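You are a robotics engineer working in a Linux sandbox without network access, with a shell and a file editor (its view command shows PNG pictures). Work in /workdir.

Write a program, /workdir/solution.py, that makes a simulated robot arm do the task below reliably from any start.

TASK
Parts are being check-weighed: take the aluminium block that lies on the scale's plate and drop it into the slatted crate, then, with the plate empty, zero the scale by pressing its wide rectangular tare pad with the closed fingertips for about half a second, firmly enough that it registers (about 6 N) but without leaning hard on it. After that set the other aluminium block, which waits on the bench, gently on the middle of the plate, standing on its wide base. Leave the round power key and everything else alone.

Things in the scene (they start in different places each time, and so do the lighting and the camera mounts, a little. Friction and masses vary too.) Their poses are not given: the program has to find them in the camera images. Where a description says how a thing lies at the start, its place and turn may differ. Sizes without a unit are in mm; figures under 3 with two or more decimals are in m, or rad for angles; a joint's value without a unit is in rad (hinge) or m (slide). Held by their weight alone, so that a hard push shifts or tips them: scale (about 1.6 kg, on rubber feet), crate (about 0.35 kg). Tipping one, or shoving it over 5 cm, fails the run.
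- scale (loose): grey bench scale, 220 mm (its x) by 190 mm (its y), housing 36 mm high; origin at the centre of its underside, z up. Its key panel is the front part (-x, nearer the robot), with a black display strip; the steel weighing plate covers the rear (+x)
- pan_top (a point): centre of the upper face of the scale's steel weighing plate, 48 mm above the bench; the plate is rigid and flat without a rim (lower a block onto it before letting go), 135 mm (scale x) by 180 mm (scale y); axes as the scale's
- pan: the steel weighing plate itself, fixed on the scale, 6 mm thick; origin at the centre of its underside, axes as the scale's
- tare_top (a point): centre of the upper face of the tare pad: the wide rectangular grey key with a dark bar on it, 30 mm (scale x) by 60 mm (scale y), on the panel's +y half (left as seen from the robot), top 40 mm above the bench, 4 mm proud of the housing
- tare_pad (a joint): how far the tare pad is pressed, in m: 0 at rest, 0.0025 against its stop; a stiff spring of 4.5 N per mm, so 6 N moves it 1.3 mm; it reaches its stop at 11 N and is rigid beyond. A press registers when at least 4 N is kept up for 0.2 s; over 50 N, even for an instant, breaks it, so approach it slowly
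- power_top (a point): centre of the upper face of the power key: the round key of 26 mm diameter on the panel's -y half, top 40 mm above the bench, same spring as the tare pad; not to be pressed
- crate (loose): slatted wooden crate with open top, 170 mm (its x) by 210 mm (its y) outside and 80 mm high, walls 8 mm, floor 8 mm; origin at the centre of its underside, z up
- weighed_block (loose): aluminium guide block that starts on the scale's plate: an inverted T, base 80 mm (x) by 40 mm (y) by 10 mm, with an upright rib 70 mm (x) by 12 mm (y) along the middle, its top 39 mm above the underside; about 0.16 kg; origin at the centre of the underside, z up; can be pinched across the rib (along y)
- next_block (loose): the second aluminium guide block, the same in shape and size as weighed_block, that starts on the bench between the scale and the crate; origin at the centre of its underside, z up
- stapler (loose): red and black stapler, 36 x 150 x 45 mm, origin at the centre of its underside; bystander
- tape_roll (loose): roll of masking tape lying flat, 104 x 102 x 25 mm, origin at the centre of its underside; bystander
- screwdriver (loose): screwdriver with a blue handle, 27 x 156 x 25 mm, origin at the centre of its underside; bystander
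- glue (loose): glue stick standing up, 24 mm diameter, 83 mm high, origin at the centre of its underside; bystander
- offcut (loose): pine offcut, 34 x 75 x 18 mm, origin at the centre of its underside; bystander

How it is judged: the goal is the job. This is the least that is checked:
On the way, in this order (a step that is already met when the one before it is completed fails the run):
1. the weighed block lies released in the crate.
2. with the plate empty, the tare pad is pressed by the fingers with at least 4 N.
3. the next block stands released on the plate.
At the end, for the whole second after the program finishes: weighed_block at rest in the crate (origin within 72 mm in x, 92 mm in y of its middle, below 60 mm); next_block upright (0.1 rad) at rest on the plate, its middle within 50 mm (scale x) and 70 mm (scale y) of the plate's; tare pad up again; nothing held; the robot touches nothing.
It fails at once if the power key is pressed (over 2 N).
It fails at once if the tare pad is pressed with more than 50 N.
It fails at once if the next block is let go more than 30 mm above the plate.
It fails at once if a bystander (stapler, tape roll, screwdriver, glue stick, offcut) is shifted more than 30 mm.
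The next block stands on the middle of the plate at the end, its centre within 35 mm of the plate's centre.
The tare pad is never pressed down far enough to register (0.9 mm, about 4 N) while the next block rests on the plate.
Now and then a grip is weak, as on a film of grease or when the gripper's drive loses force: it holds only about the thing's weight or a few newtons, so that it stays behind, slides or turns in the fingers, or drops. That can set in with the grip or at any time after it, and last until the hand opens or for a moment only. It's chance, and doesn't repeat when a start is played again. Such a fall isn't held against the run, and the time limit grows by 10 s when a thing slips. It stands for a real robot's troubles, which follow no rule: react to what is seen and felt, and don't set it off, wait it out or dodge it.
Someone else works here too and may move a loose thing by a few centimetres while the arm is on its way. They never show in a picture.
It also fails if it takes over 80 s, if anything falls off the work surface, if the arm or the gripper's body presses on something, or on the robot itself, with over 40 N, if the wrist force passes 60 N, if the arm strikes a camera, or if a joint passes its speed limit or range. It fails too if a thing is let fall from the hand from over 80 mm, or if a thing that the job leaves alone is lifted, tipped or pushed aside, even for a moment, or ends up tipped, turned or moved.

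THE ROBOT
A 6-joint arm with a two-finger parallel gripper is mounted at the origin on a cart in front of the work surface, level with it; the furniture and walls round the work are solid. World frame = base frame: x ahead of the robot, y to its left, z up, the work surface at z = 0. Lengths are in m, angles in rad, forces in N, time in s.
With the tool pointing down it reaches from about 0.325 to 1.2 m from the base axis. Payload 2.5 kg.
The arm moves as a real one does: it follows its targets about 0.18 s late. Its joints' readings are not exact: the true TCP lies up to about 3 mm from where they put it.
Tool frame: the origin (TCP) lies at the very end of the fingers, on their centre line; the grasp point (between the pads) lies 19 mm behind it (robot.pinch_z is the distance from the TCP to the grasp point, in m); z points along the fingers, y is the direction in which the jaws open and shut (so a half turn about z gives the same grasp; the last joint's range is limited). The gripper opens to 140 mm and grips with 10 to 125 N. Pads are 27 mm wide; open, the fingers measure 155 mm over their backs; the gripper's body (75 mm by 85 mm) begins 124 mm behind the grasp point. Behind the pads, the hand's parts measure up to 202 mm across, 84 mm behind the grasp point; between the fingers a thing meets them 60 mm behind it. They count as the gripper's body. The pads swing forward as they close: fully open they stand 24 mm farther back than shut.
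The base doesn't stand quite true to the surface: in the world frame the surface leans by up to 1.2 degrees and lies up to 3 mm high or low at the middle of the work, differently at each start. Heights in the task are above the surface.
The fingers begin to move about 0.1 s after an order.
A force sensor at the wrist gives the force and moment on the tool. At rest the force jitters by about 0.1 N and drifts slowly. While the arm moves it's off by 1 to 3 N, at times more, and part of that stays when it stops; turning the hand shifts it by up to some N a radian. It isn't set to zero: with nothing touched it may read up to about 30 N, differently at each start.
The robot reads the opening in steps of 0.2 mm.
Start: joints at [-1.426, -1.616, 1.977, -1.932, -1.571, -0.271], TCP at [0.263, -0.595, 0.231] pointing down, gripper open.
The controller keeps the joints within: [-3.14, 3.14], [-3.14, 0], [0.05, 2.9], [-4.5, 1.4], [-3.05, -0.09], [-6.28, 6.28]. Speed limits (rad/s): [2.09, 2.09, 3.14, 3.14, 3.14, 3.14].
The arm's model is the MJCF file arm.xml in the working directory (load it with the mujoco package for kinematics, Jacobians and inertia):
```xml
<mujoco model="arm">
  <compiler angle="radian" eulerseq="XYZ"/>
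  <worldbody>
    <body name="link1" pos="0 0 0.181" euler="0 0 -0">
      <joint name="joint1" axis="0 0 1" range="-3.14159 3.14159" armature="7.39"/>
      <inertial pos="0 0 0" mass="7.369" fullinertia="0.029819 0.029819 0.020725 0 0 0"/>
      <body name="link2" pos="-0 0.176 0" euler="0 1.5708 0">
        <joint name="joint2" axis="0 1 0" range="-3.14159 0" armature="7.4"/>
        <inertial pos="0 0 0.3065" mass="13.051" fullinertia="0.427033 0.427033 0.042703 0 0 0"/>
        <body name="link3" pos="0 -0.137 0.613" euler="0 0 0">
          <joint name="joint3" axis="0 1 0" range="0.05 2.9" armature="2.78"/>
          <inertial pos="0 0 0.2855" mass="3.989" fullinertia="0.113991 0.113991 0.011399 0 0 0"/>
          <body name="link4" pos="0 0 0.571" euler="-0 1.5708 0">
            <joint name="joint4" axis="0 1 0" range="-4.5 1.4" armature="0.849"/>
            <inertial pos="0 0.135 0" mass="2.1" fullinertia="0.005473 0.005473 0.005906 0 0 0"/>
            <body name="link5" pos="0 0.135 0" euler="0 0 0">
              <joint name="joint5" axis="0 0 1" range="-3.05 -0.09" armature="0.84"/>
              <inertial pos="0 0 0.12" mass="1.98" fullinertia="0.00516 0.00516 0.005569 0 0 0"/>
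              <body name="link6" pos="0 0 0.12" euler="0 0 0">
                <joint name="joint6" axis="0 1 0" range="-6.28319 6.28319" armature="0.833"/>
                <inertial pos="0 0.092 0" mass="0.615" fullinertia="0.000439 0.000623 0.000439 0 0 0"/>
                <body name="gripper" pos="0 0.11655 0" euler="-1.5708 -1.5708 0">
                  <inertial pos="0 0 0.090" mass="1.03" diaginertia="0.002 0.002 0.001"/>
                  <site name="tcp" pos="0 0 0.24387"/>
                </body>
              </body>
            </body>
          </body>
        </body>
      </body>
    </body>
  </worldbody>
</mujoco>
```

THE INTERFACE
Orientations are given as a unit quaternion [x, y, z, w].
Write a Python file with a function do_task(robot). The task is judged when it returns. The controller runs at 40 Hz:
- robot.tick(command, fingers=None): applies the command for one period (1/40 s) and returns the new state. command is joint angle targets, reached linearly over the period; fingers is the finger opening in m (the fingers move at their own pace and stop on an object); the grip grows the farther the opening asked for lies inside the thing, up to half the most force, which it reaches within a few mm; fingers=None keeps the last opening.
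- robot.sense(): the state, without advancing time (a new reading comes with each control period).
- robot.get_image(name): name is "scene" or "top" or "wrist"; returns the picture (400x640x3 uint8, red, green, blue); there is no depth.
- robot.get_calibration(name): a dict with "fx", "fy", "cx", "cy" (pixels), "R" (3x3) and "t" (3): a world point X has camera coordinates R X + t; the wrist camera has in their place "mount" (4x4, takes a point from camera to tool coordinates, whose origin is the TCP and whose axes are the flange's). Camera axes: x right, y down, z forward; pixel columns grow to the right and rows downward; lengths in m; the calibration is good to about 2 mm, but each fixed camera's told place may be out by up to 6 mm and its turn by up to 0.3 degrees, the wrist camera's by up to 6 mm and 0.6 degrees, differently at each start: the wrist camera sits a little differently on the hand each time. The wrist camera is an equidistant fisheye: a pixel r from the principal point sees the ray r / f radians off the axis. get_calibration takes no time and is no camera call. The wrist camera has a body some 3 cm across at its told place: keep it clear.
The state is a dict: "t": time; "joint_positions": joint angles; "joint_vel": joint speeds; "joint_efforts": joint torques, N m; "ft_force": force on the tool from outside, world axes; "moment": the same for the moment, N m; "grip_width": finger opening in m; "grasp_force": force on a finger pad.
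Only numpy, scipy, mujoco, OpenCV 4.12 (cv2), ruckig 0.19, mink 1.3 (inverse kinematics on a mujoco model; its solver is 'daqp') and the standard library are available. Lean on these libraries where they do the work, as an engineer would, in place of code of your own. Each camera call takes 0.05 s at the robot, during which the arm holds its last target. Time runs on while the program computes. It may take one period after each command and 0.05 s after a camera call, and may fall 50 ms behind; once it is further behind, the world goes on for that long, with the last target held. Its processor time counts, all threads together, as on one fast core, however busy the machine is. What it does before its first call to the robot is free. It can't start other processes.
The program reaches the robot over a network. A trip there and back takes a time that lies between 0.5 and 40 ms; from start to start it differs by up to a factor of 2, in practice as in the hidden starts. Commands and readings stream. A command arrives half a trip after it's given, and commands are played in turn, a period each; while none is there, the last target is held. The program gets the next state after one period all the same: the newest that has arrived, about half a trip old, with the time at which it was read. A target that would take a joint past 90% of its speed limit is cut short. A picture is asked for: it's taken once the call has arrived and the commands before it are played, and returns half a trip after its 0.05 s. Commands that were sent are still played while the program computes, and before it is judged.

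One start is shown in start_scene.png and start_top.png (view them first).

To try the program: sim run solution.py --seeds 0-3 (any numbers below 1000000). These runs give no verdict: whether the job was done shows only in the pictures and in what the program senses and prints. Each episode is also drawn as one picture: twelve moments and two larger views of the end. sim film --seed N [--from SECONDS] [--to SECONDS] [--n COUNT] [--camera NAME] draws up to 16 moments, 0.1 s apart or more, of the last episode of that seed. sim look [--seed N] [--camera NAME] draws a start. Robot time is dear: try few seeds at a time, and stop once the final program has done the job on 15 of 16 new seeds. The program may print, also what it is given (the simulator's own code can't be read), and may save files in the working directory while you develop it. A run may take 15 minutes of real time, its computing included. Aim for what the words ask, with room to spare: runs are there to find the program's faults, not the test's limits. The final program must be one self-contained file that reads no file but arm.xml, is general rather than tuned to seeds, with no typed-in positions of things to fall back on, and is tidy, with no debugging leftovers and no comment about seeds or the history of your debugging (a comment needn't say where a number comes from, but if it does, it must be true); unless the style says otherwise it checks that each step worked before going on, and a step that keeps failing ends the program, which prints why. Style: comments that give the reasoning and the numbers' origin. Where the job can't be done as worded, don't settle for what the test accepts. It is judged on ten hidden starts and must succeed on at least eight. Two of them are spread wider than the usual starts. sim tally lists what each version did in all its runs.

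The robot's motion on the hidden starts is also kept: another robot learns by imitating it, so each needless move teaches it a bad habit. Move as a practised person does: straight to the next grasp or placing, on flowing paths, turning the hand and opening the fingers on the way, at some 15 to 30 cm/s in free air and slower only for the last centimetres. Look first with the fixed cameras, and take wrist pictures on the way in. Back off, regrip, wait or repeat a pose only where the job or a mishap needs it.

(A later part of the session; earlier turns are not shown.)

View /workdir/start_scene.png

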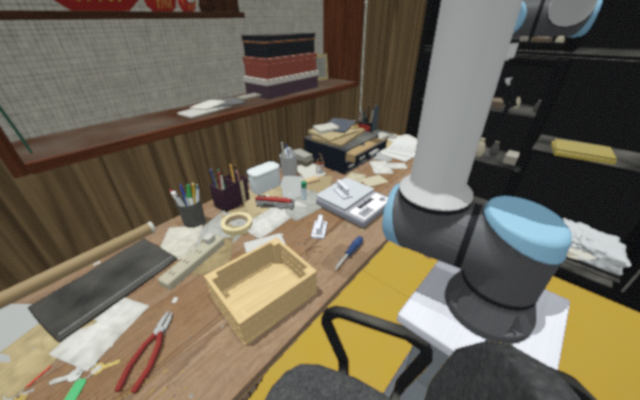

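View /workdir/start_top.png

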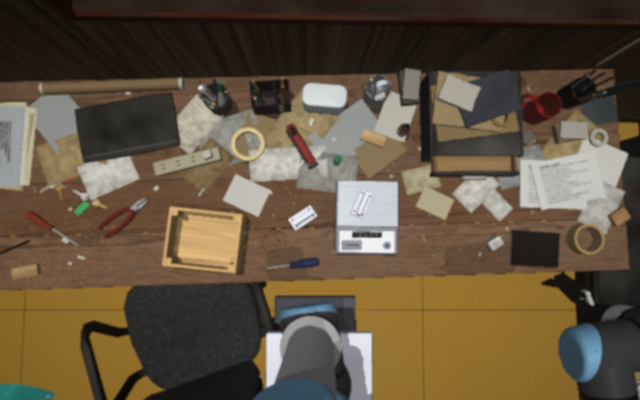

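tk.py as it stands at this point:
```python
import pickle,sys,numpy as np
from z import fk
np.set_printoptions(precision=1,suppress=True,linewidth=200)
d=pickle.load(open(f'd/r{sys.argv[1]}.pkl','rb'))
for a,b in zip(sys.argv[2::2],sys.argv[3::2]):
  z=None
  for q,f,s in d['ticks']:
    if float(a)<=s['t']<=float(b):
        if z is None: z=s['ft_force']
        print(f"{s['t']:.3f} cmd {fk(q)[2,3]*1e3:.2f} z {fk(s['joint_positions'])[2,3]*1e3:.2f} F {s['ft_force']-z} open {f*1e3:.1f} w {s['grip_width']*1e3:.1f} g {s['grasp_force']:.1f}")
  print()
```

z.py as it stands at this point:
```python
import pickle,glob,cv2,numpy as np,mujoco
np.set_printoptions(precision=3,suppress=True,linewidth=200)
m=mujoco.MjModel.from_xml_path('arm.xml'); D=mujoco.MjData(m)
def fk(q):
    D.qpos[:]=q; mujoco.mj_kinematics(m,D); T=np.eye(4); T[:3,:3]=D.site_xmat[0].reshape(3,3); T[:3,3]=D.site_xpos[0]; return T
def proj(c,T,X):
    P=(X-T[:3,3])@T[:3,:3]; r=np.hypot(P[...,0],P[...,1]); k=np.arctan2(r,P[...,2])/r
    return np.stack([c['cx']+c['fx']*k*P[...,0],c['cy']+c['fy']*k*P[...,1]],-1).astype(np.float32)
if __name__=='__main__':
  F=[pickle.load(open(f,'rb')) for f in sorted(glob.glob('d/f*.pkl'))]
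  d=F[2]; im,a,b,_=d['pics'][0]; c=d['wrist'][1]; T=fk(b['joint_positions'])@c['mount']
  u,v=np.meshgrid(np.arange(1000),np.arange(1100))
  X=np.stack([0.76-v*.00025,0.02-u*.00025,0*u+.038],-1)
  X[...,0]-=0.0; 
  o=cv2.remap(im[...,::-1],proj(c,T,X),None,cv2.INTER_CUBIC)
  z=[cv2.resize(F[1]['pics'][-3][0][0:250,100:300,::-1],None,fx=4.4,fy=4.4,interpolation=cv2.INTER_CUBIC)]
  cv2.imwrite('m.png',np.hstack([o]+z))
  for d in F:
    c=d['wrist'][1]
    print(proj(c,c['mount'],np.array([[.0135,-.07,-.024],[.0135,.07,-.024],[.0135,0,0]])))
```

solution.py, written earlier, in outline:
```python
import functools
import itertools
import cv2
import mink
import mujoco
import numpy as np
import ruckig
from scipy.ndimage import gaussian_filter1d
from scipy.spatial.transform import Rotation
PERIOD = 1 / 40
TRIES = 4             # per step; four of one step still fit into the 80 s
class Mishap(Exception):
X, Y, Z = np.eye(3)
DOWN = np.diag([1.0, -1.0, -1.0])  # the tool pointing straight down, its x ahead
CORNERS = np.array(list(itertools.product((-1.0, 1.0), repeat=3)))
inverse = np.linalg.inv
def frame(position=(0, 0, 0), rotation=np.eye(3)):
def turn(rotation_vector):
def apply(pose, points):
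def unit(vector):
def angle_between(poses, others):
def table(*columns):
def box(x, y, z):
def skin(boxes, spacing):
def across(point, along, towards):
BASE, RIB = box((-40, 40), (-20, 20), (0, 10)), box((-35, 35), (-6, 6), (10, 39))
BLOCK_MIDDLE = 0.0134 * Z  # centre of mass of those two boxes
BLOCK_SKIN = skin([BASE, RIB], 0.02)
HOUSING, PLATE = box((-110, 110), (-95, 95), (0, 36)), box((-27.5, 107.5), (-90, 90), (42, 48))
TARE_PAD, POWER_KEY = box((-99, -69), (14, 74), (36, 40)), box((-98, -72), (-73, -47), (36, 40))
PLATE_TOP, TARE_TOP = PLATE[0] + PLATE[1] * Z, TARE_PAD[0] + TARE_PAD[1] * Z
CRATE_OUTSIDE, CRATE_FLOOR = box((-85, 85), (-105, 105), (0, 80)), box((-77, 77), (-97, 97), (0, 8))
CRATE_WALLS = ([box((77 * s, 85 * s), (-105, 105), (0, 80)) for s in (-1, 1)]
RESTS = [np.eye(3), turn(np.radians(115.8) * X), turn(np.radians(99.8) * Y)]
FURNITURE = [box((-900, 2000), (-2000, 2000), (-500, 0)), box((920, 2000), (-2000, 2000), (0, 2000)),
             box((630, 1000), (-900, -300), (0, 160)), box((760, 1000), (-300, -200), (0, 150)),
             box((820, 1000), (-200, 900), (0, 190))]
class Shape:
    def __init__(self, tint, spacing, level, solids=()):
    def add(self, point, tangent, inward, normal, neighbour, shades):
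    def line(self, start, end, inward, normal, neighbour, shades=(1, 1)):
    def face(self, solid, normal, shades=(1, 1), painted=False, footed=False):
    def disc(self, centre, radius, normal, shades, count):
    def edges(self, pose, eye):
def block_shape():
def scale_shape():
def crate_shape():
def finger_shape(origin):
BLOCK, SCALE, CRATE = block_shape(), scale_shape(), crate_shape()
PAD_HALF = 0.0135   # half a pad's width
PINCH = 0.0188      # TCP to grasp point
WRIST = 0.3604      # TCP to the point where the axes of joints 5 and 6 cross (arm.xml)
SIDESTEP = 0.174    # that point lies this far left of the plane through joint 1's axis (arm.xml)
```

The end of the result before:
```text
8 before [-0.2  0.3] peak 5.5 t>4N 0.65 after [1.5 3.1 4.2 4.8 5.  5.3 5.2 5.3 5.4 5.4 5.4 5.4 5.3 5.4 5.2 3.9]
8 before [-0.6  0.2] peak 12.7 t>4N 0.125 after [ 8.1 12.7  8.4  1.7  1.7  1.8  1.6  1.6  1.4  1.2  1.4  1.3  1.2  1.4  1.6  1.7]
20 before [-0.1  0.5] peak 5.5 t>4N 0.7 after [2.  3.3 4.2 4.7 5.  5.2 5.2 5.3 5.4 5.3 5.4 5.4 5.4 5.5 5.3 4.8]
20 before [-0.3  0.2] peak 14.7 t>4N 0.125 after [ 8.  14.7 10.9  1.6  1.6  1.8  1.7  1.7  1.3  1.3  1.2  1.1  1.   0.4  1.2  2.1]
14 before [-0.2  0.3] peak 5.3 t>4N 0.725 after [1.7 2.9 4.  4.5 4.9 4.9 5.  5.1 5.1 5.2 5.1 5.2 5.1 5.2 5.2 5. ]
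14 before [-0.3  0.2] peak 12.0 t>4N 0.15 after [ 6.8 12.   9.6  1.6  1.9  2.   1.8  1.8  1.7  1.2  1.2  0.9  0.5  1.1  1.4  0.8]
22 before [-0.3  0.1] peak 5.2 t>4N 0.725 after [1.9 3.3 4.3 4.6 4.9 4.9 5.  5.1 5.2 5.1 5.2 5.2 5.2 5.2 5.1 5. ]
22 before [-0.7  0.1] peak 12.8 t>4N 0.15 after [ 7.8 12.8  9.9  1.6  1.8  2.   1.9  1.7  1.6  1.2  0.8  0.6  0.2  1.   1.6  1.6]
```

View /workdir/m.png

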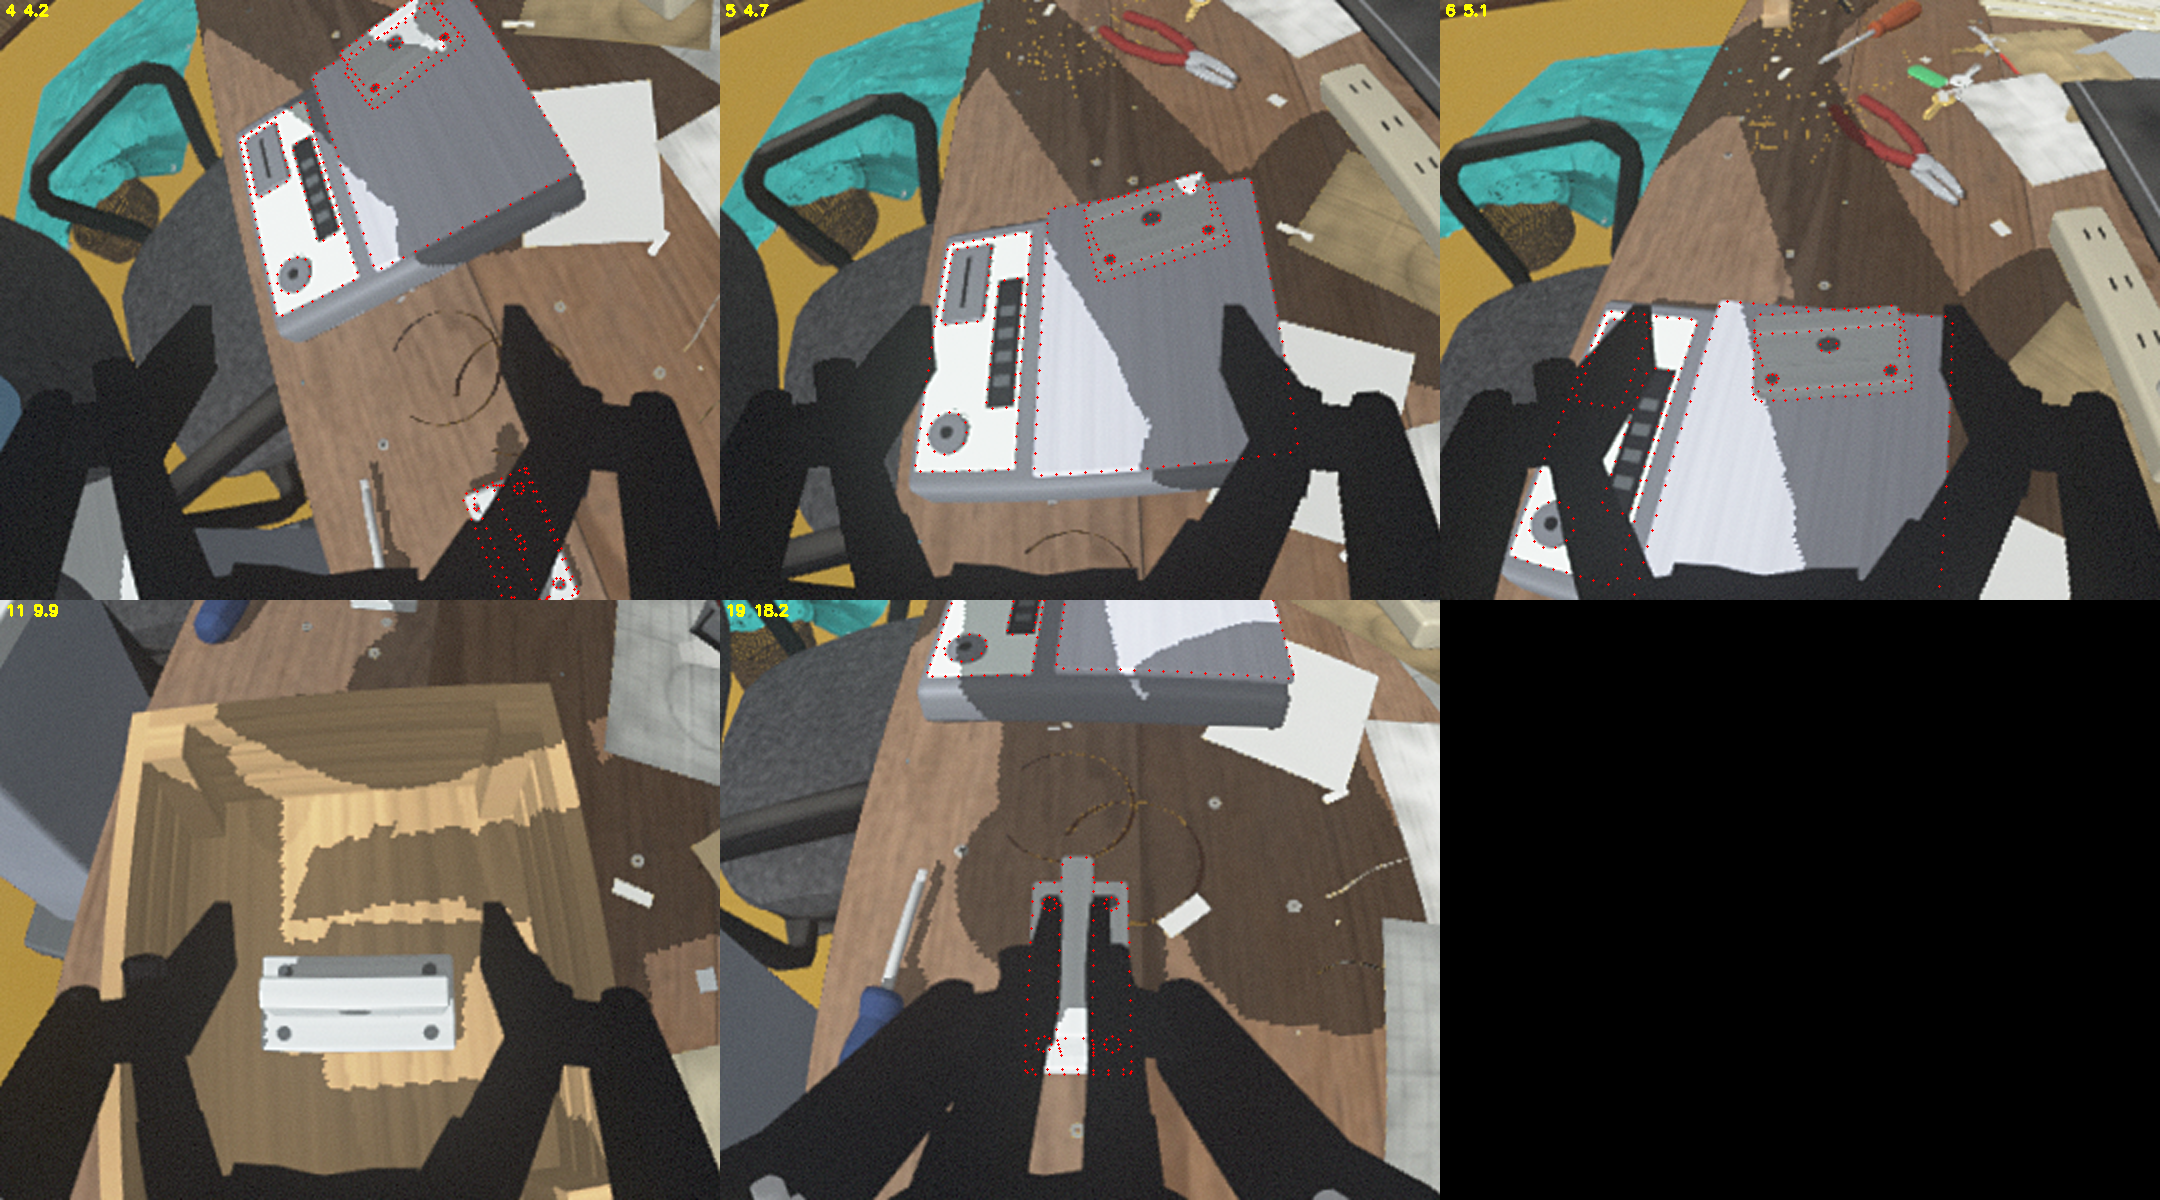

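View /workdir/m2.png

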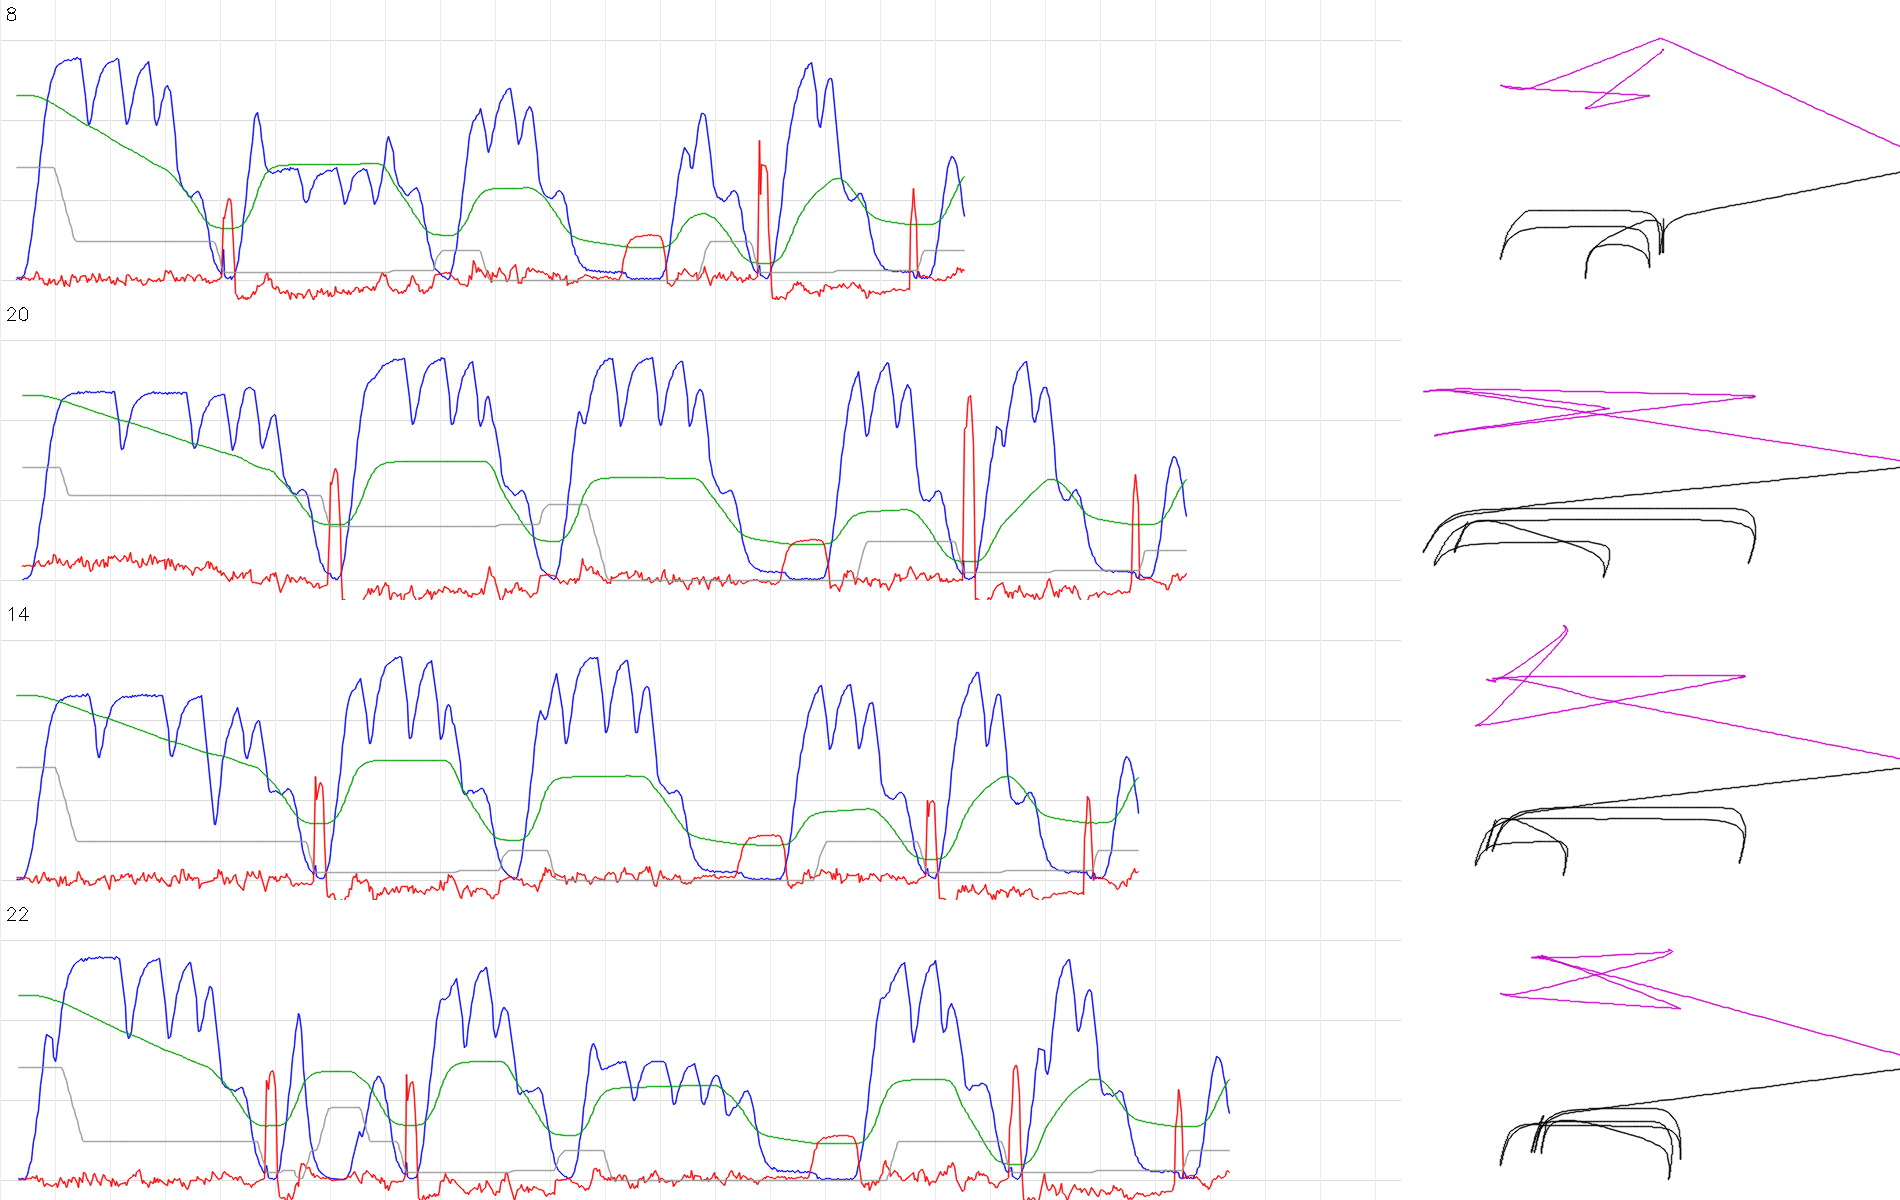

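```bash
cd /workdir; python3 tk.py 22 4.85 5.5; cat > fp.py <<'E'
import pickle,sys,numpy as np,cv2
from solution import *
from z import fk
np.set_printoptions(precision=2,suppress=True,linewidth=200)
rng=np.random.default_rng(0); sp=(.01,.01,.001,.002,.002,.2)
for seed,t in ((3,1.8),(20,1.9),(8,6.4)):
    d=pickle.load(open(f'd/r{seed}.pkl','rb')); s=min((x[2] for x in d['ticks']),key=lambda s:abs(s['t']-t)); print('upset at',fk(s['joint_positions'])[:3,3]-d['init'][1][:3,3])
res={'bench':[],'plate':[],'rest':[],'true':[],'truerest':[]}
for seed in sys.argv[1:]:
    d=pickle.load(open(f'd/r{seed}.pkl','rb'))
    for k,things,held in d['views']:
        n,im,a,b,_=d['pics'][k]; T=fk(b['joint_positions']-.05*(b['joint_positions']-a['joint_positions'])/(b['t']-a['t']))
        v=View(im,d['cal_wrist'],T@d['mount']); v.hide(T,finger_boxes(b['grip_width'])+[box((-18,18),(-60,60),(-190,-148))])
        if held is not None: v.hide(T@held,[BASE,RIB])
        th=dict(things); g=lambda p:v.greyness(apply(p,BLOCK_SKIN*.7))
        for nm in ('weighed block','next block'):
            p=th[nm]
            if p is not None and v.shows(BLOCK,p)>.5 and np.linalg.norm(p[:3,3]-T[:3,3])<.3:
                s,q=v.fit(BLOCK,p,sp)
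                if s>.33:
                    res['true'].append((s,g(q).mean(),seed,k))
                    for rest in RESTS[1:]:
                        s,q=best_of(v.find(BLOCK,frame(p[:3,3]-(BLOCK_SKIN@rest[2]).min()*Z,rest),.04,np.arange(36)*np.pi/18,.002,2,(.01,.01,.003,.1,.1,.2))); res['truerest'].append((s,g(q).mean(),seed,k))
        for nm in ('weighed block','next block'):
            if th[nm] is not None: v.hide(th[nm],[BASE,RIB],.01)
        for key,p in (('plate',th['scale']@frame(PLATE_TOP)),('bench',frame(T[:3,3]*(1,1,0)+rng.uniform(-.1,.1,3)*(1,1,0))),('bench',frame((.68,T[1,3]+.05,0))),('rest',frame(T[:3,3]*(1,1,0)+.025*Z,RESTS[1+k%2]))):
            if v.shows(BLOCK,p)>.4 and np.linalg.norm(p[:3,3]-T[:3,3])<.35:
                s,q=best_of(v.find(BLOCK,p,.06,np.arange(18)*np.pi/(9 if key=='rest' else 18),.002,2,sp if key!='rest' else (.01,.01,.003,.1,.1,.2))); res[key].append((s,g(q).mean(),seed,k))
for k,r in res.items():
    r=sorted(r,reverse=k!='true'); print(k,len(r),[(round(float(a),2),round(float(b),2),c,e) for a,b,c,e in r[:10]],'min grey',min(x[1] for x in r))
E
python3 fp.py 8 20 14 22 5 0
```

```text
4.850 cmd 66.72 z 67.49 F [0. 0. 0.] open 2.0 w 9.1 g 63.8
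4.875 cmd 66.74 z 67.59 F [-1.6 -1.4 -1.2] open 2.0 w 9.1 g 63.7
4.900 cmd 66.84 z 67.56 F [-1.9 -1.8  0.5] open 2.0 w 9.1 g 63.9
4.925 cmd 67.11 z 67.55 F [-1.9 -1.8  1. ] open 2.0 w 9.1 g 63.9
4.950 cmd 67.64 z 67.55 F [-2.  -1.8  1.3] open 2.0 w 9.1 g 63.9
4.975 cmd 68.51 z 67.56 F [-1.8 -1.6  0.9] open 2.0 w 9.1 g 63.9
5.000 cmd 69.79 z 67.58 F [-1.3 -1.5 -0.9] open 2.0 w 9.1 g 63.7
5.025 cmd 71.50 z 67.63 F [ 0.4 -0.5 -5.4] open 2.0 w 9.1 g 63.3
5.050 cmd 73.63 z 67.72 F [  1.5  -0.8 -12.3] open 2.0 w 9.1 g 62.7
5.075 cmd 76.20 z 67.86 F [  0.7  -0.9 -14.6] open 2.0 w 9.1 g 62.5
5.100 cmd 79.19 z 68.21 F [  0.5  -0.9 -14.6] open 2.0 w 9.9 g 46.8
5.125 cmd 82.61 z 68.86 F [  0.4  -0.7 -14.8] open 2.0 w 11.1 g 19.0
5.150 cmd 86.45 z 69.82 F [  0.4  -0.9 -14.7] open 2.0 w 11.3 g 13.9
5.175 cmd 90.72 z 71.11 F [  0.4  -0.6 -14.6] open 2.0 w 11.3 g 11.8
5.200 cmd 95.41 z 72.74 F [ -0.3  -1.3 -15.4] open 2.0 w 11.3 g 10.9
5.225 cmd 100.52 z 74.72 F [  0.9  -0.7 -14.6] open 2.0 w 11.3 g 10.4
5.250 cmd 106.04 z 77.06 F [  0.8  -0.7 -14.1] open 2.0 w 11.3 g 9.8
5.275 cmd 111.93 z 79.77 F [  0.9  -1.1 -14.6] open 2.0 w 11.3 g 9.1
5.300 cmd 118.09 z 82.87 F [  0.6  -0.6 -14.9] open 2.0 w 11.3 g 8.3
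5.325 cmd 124.32 z 86.34 F [  0.7  -0.7 -14.7] open 2.0 w 11.3 g 6.8
5.350 cmd 130.37 z 90.21 F [  1.1  -0.9 -13.8] open 2.0 w 11.3 g 3.6
5.375 cmd 135.76 z 94.45 F [  1.6  -1.3 -13.1] open 2.0 w 6.0 g 0.0
5.400 cmd 135.76 z 99.03 F [  1.2  -0.8 -12.8] open 37.0 w 2.7 g 0.0
5.425 cmd 135.76 z 103.86 F [  1.   -1.  -13.2] open 37.0 w 2.1 g 0.0
5.450 cmd 135.76 z 108.72 F [  0.8  -1.3 -11.7] open 37.0 w 2.1 g 0.0
5.475 cmd 135.76 z 113.29 F [  1.7  -2.  -10.4] open 37.0 w 2.1 g 0.0
5.500 cmd 135.76 z 117.36 F [  0.9  -1.2 -10.5] open 37.0 w 2.1 g 0.0

upset at [-0.16 -0.04  0.24]
upset at [-0.17 -0.08  0.21]
upset at [ 0.03 -0.12  0.14]
bench 159 [(0.35, 0.59, '8', 16), (0.33, 0.66, '5', 9), (0.32, 0.98, '14', 5), (0.31, 0.96, '14', 19), (0.3, 0.91, '22', 10), (0.3, 0.93, '22', 17), (0.3, 0.81, '5', 2), (0.3, 0.91, '22', 5), (0.3, 0.54, '5', 11), (0.29, 0.94, '5', 5)] min grey 0.35997265990361854
plate 67 [(0.25, 0.93, '22', 9), (0.23, 0.9, '0', 13), (0.23, 0.93, '22', 13), (0.23, 0.94, '14', 4), (0.23, 0.97, '8', 11), (0.22, 0.94, '20', 8), (0.21, 0.94, '22', 19), (0.21, 0.98, '8', 9), (0.21, 0.91, '0', 19), (0.2, 0.97, '5', 17)] min grey 0.8934102253587738
rest 50 [(0.46, 0.67, '22', 18), (0.45, 0.95, '5', 15), (0.44, 0.67, '22', 10), (0.4, 0.8, '5', 4), (0.39, 0.66, '22', 4), (0.39, 0.95, '8', 14), (0.38, 0.95, '20', 6), (0.38, 0.93, '14', 6), (0.37, 0.9, '0', 4), (0.37, 0.93, '0', 14)] min grey 0.48115334388669734
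true 56 [(0.38, 0.96, '20', 6), (0.42, 0.96, '20', 5), (0.45, 0.96, '20', 4), (0.46, 0.96, '20', 22), (0.46, 0.93, '14', 17), (0.54, 0.95, '14', 18), (0.56, 0.93, '14', 5), (0.56, 0.97, '20', 12), (0.58, 0.93, '14', 6), (0.58, 0.96, '8', 18)] min grey 0.9052227104911363
truerest 112 [(0.55, 0.97, '5', 4), (0.52, 0.97, '5', 3), (0.52, 0.95, '5', 9), (0.51, 0.92, '22', 15), (0.5, 0.93, '14', 18), (0.5, 0.97, '5', 23), (0.5, 0.96, '5', 8), (0.49, 0.96, '14', 14), (0.49, 0.96, '20', 6), (0.48, 0.97, '20', 4)] min grey 0.6234759192143572
```

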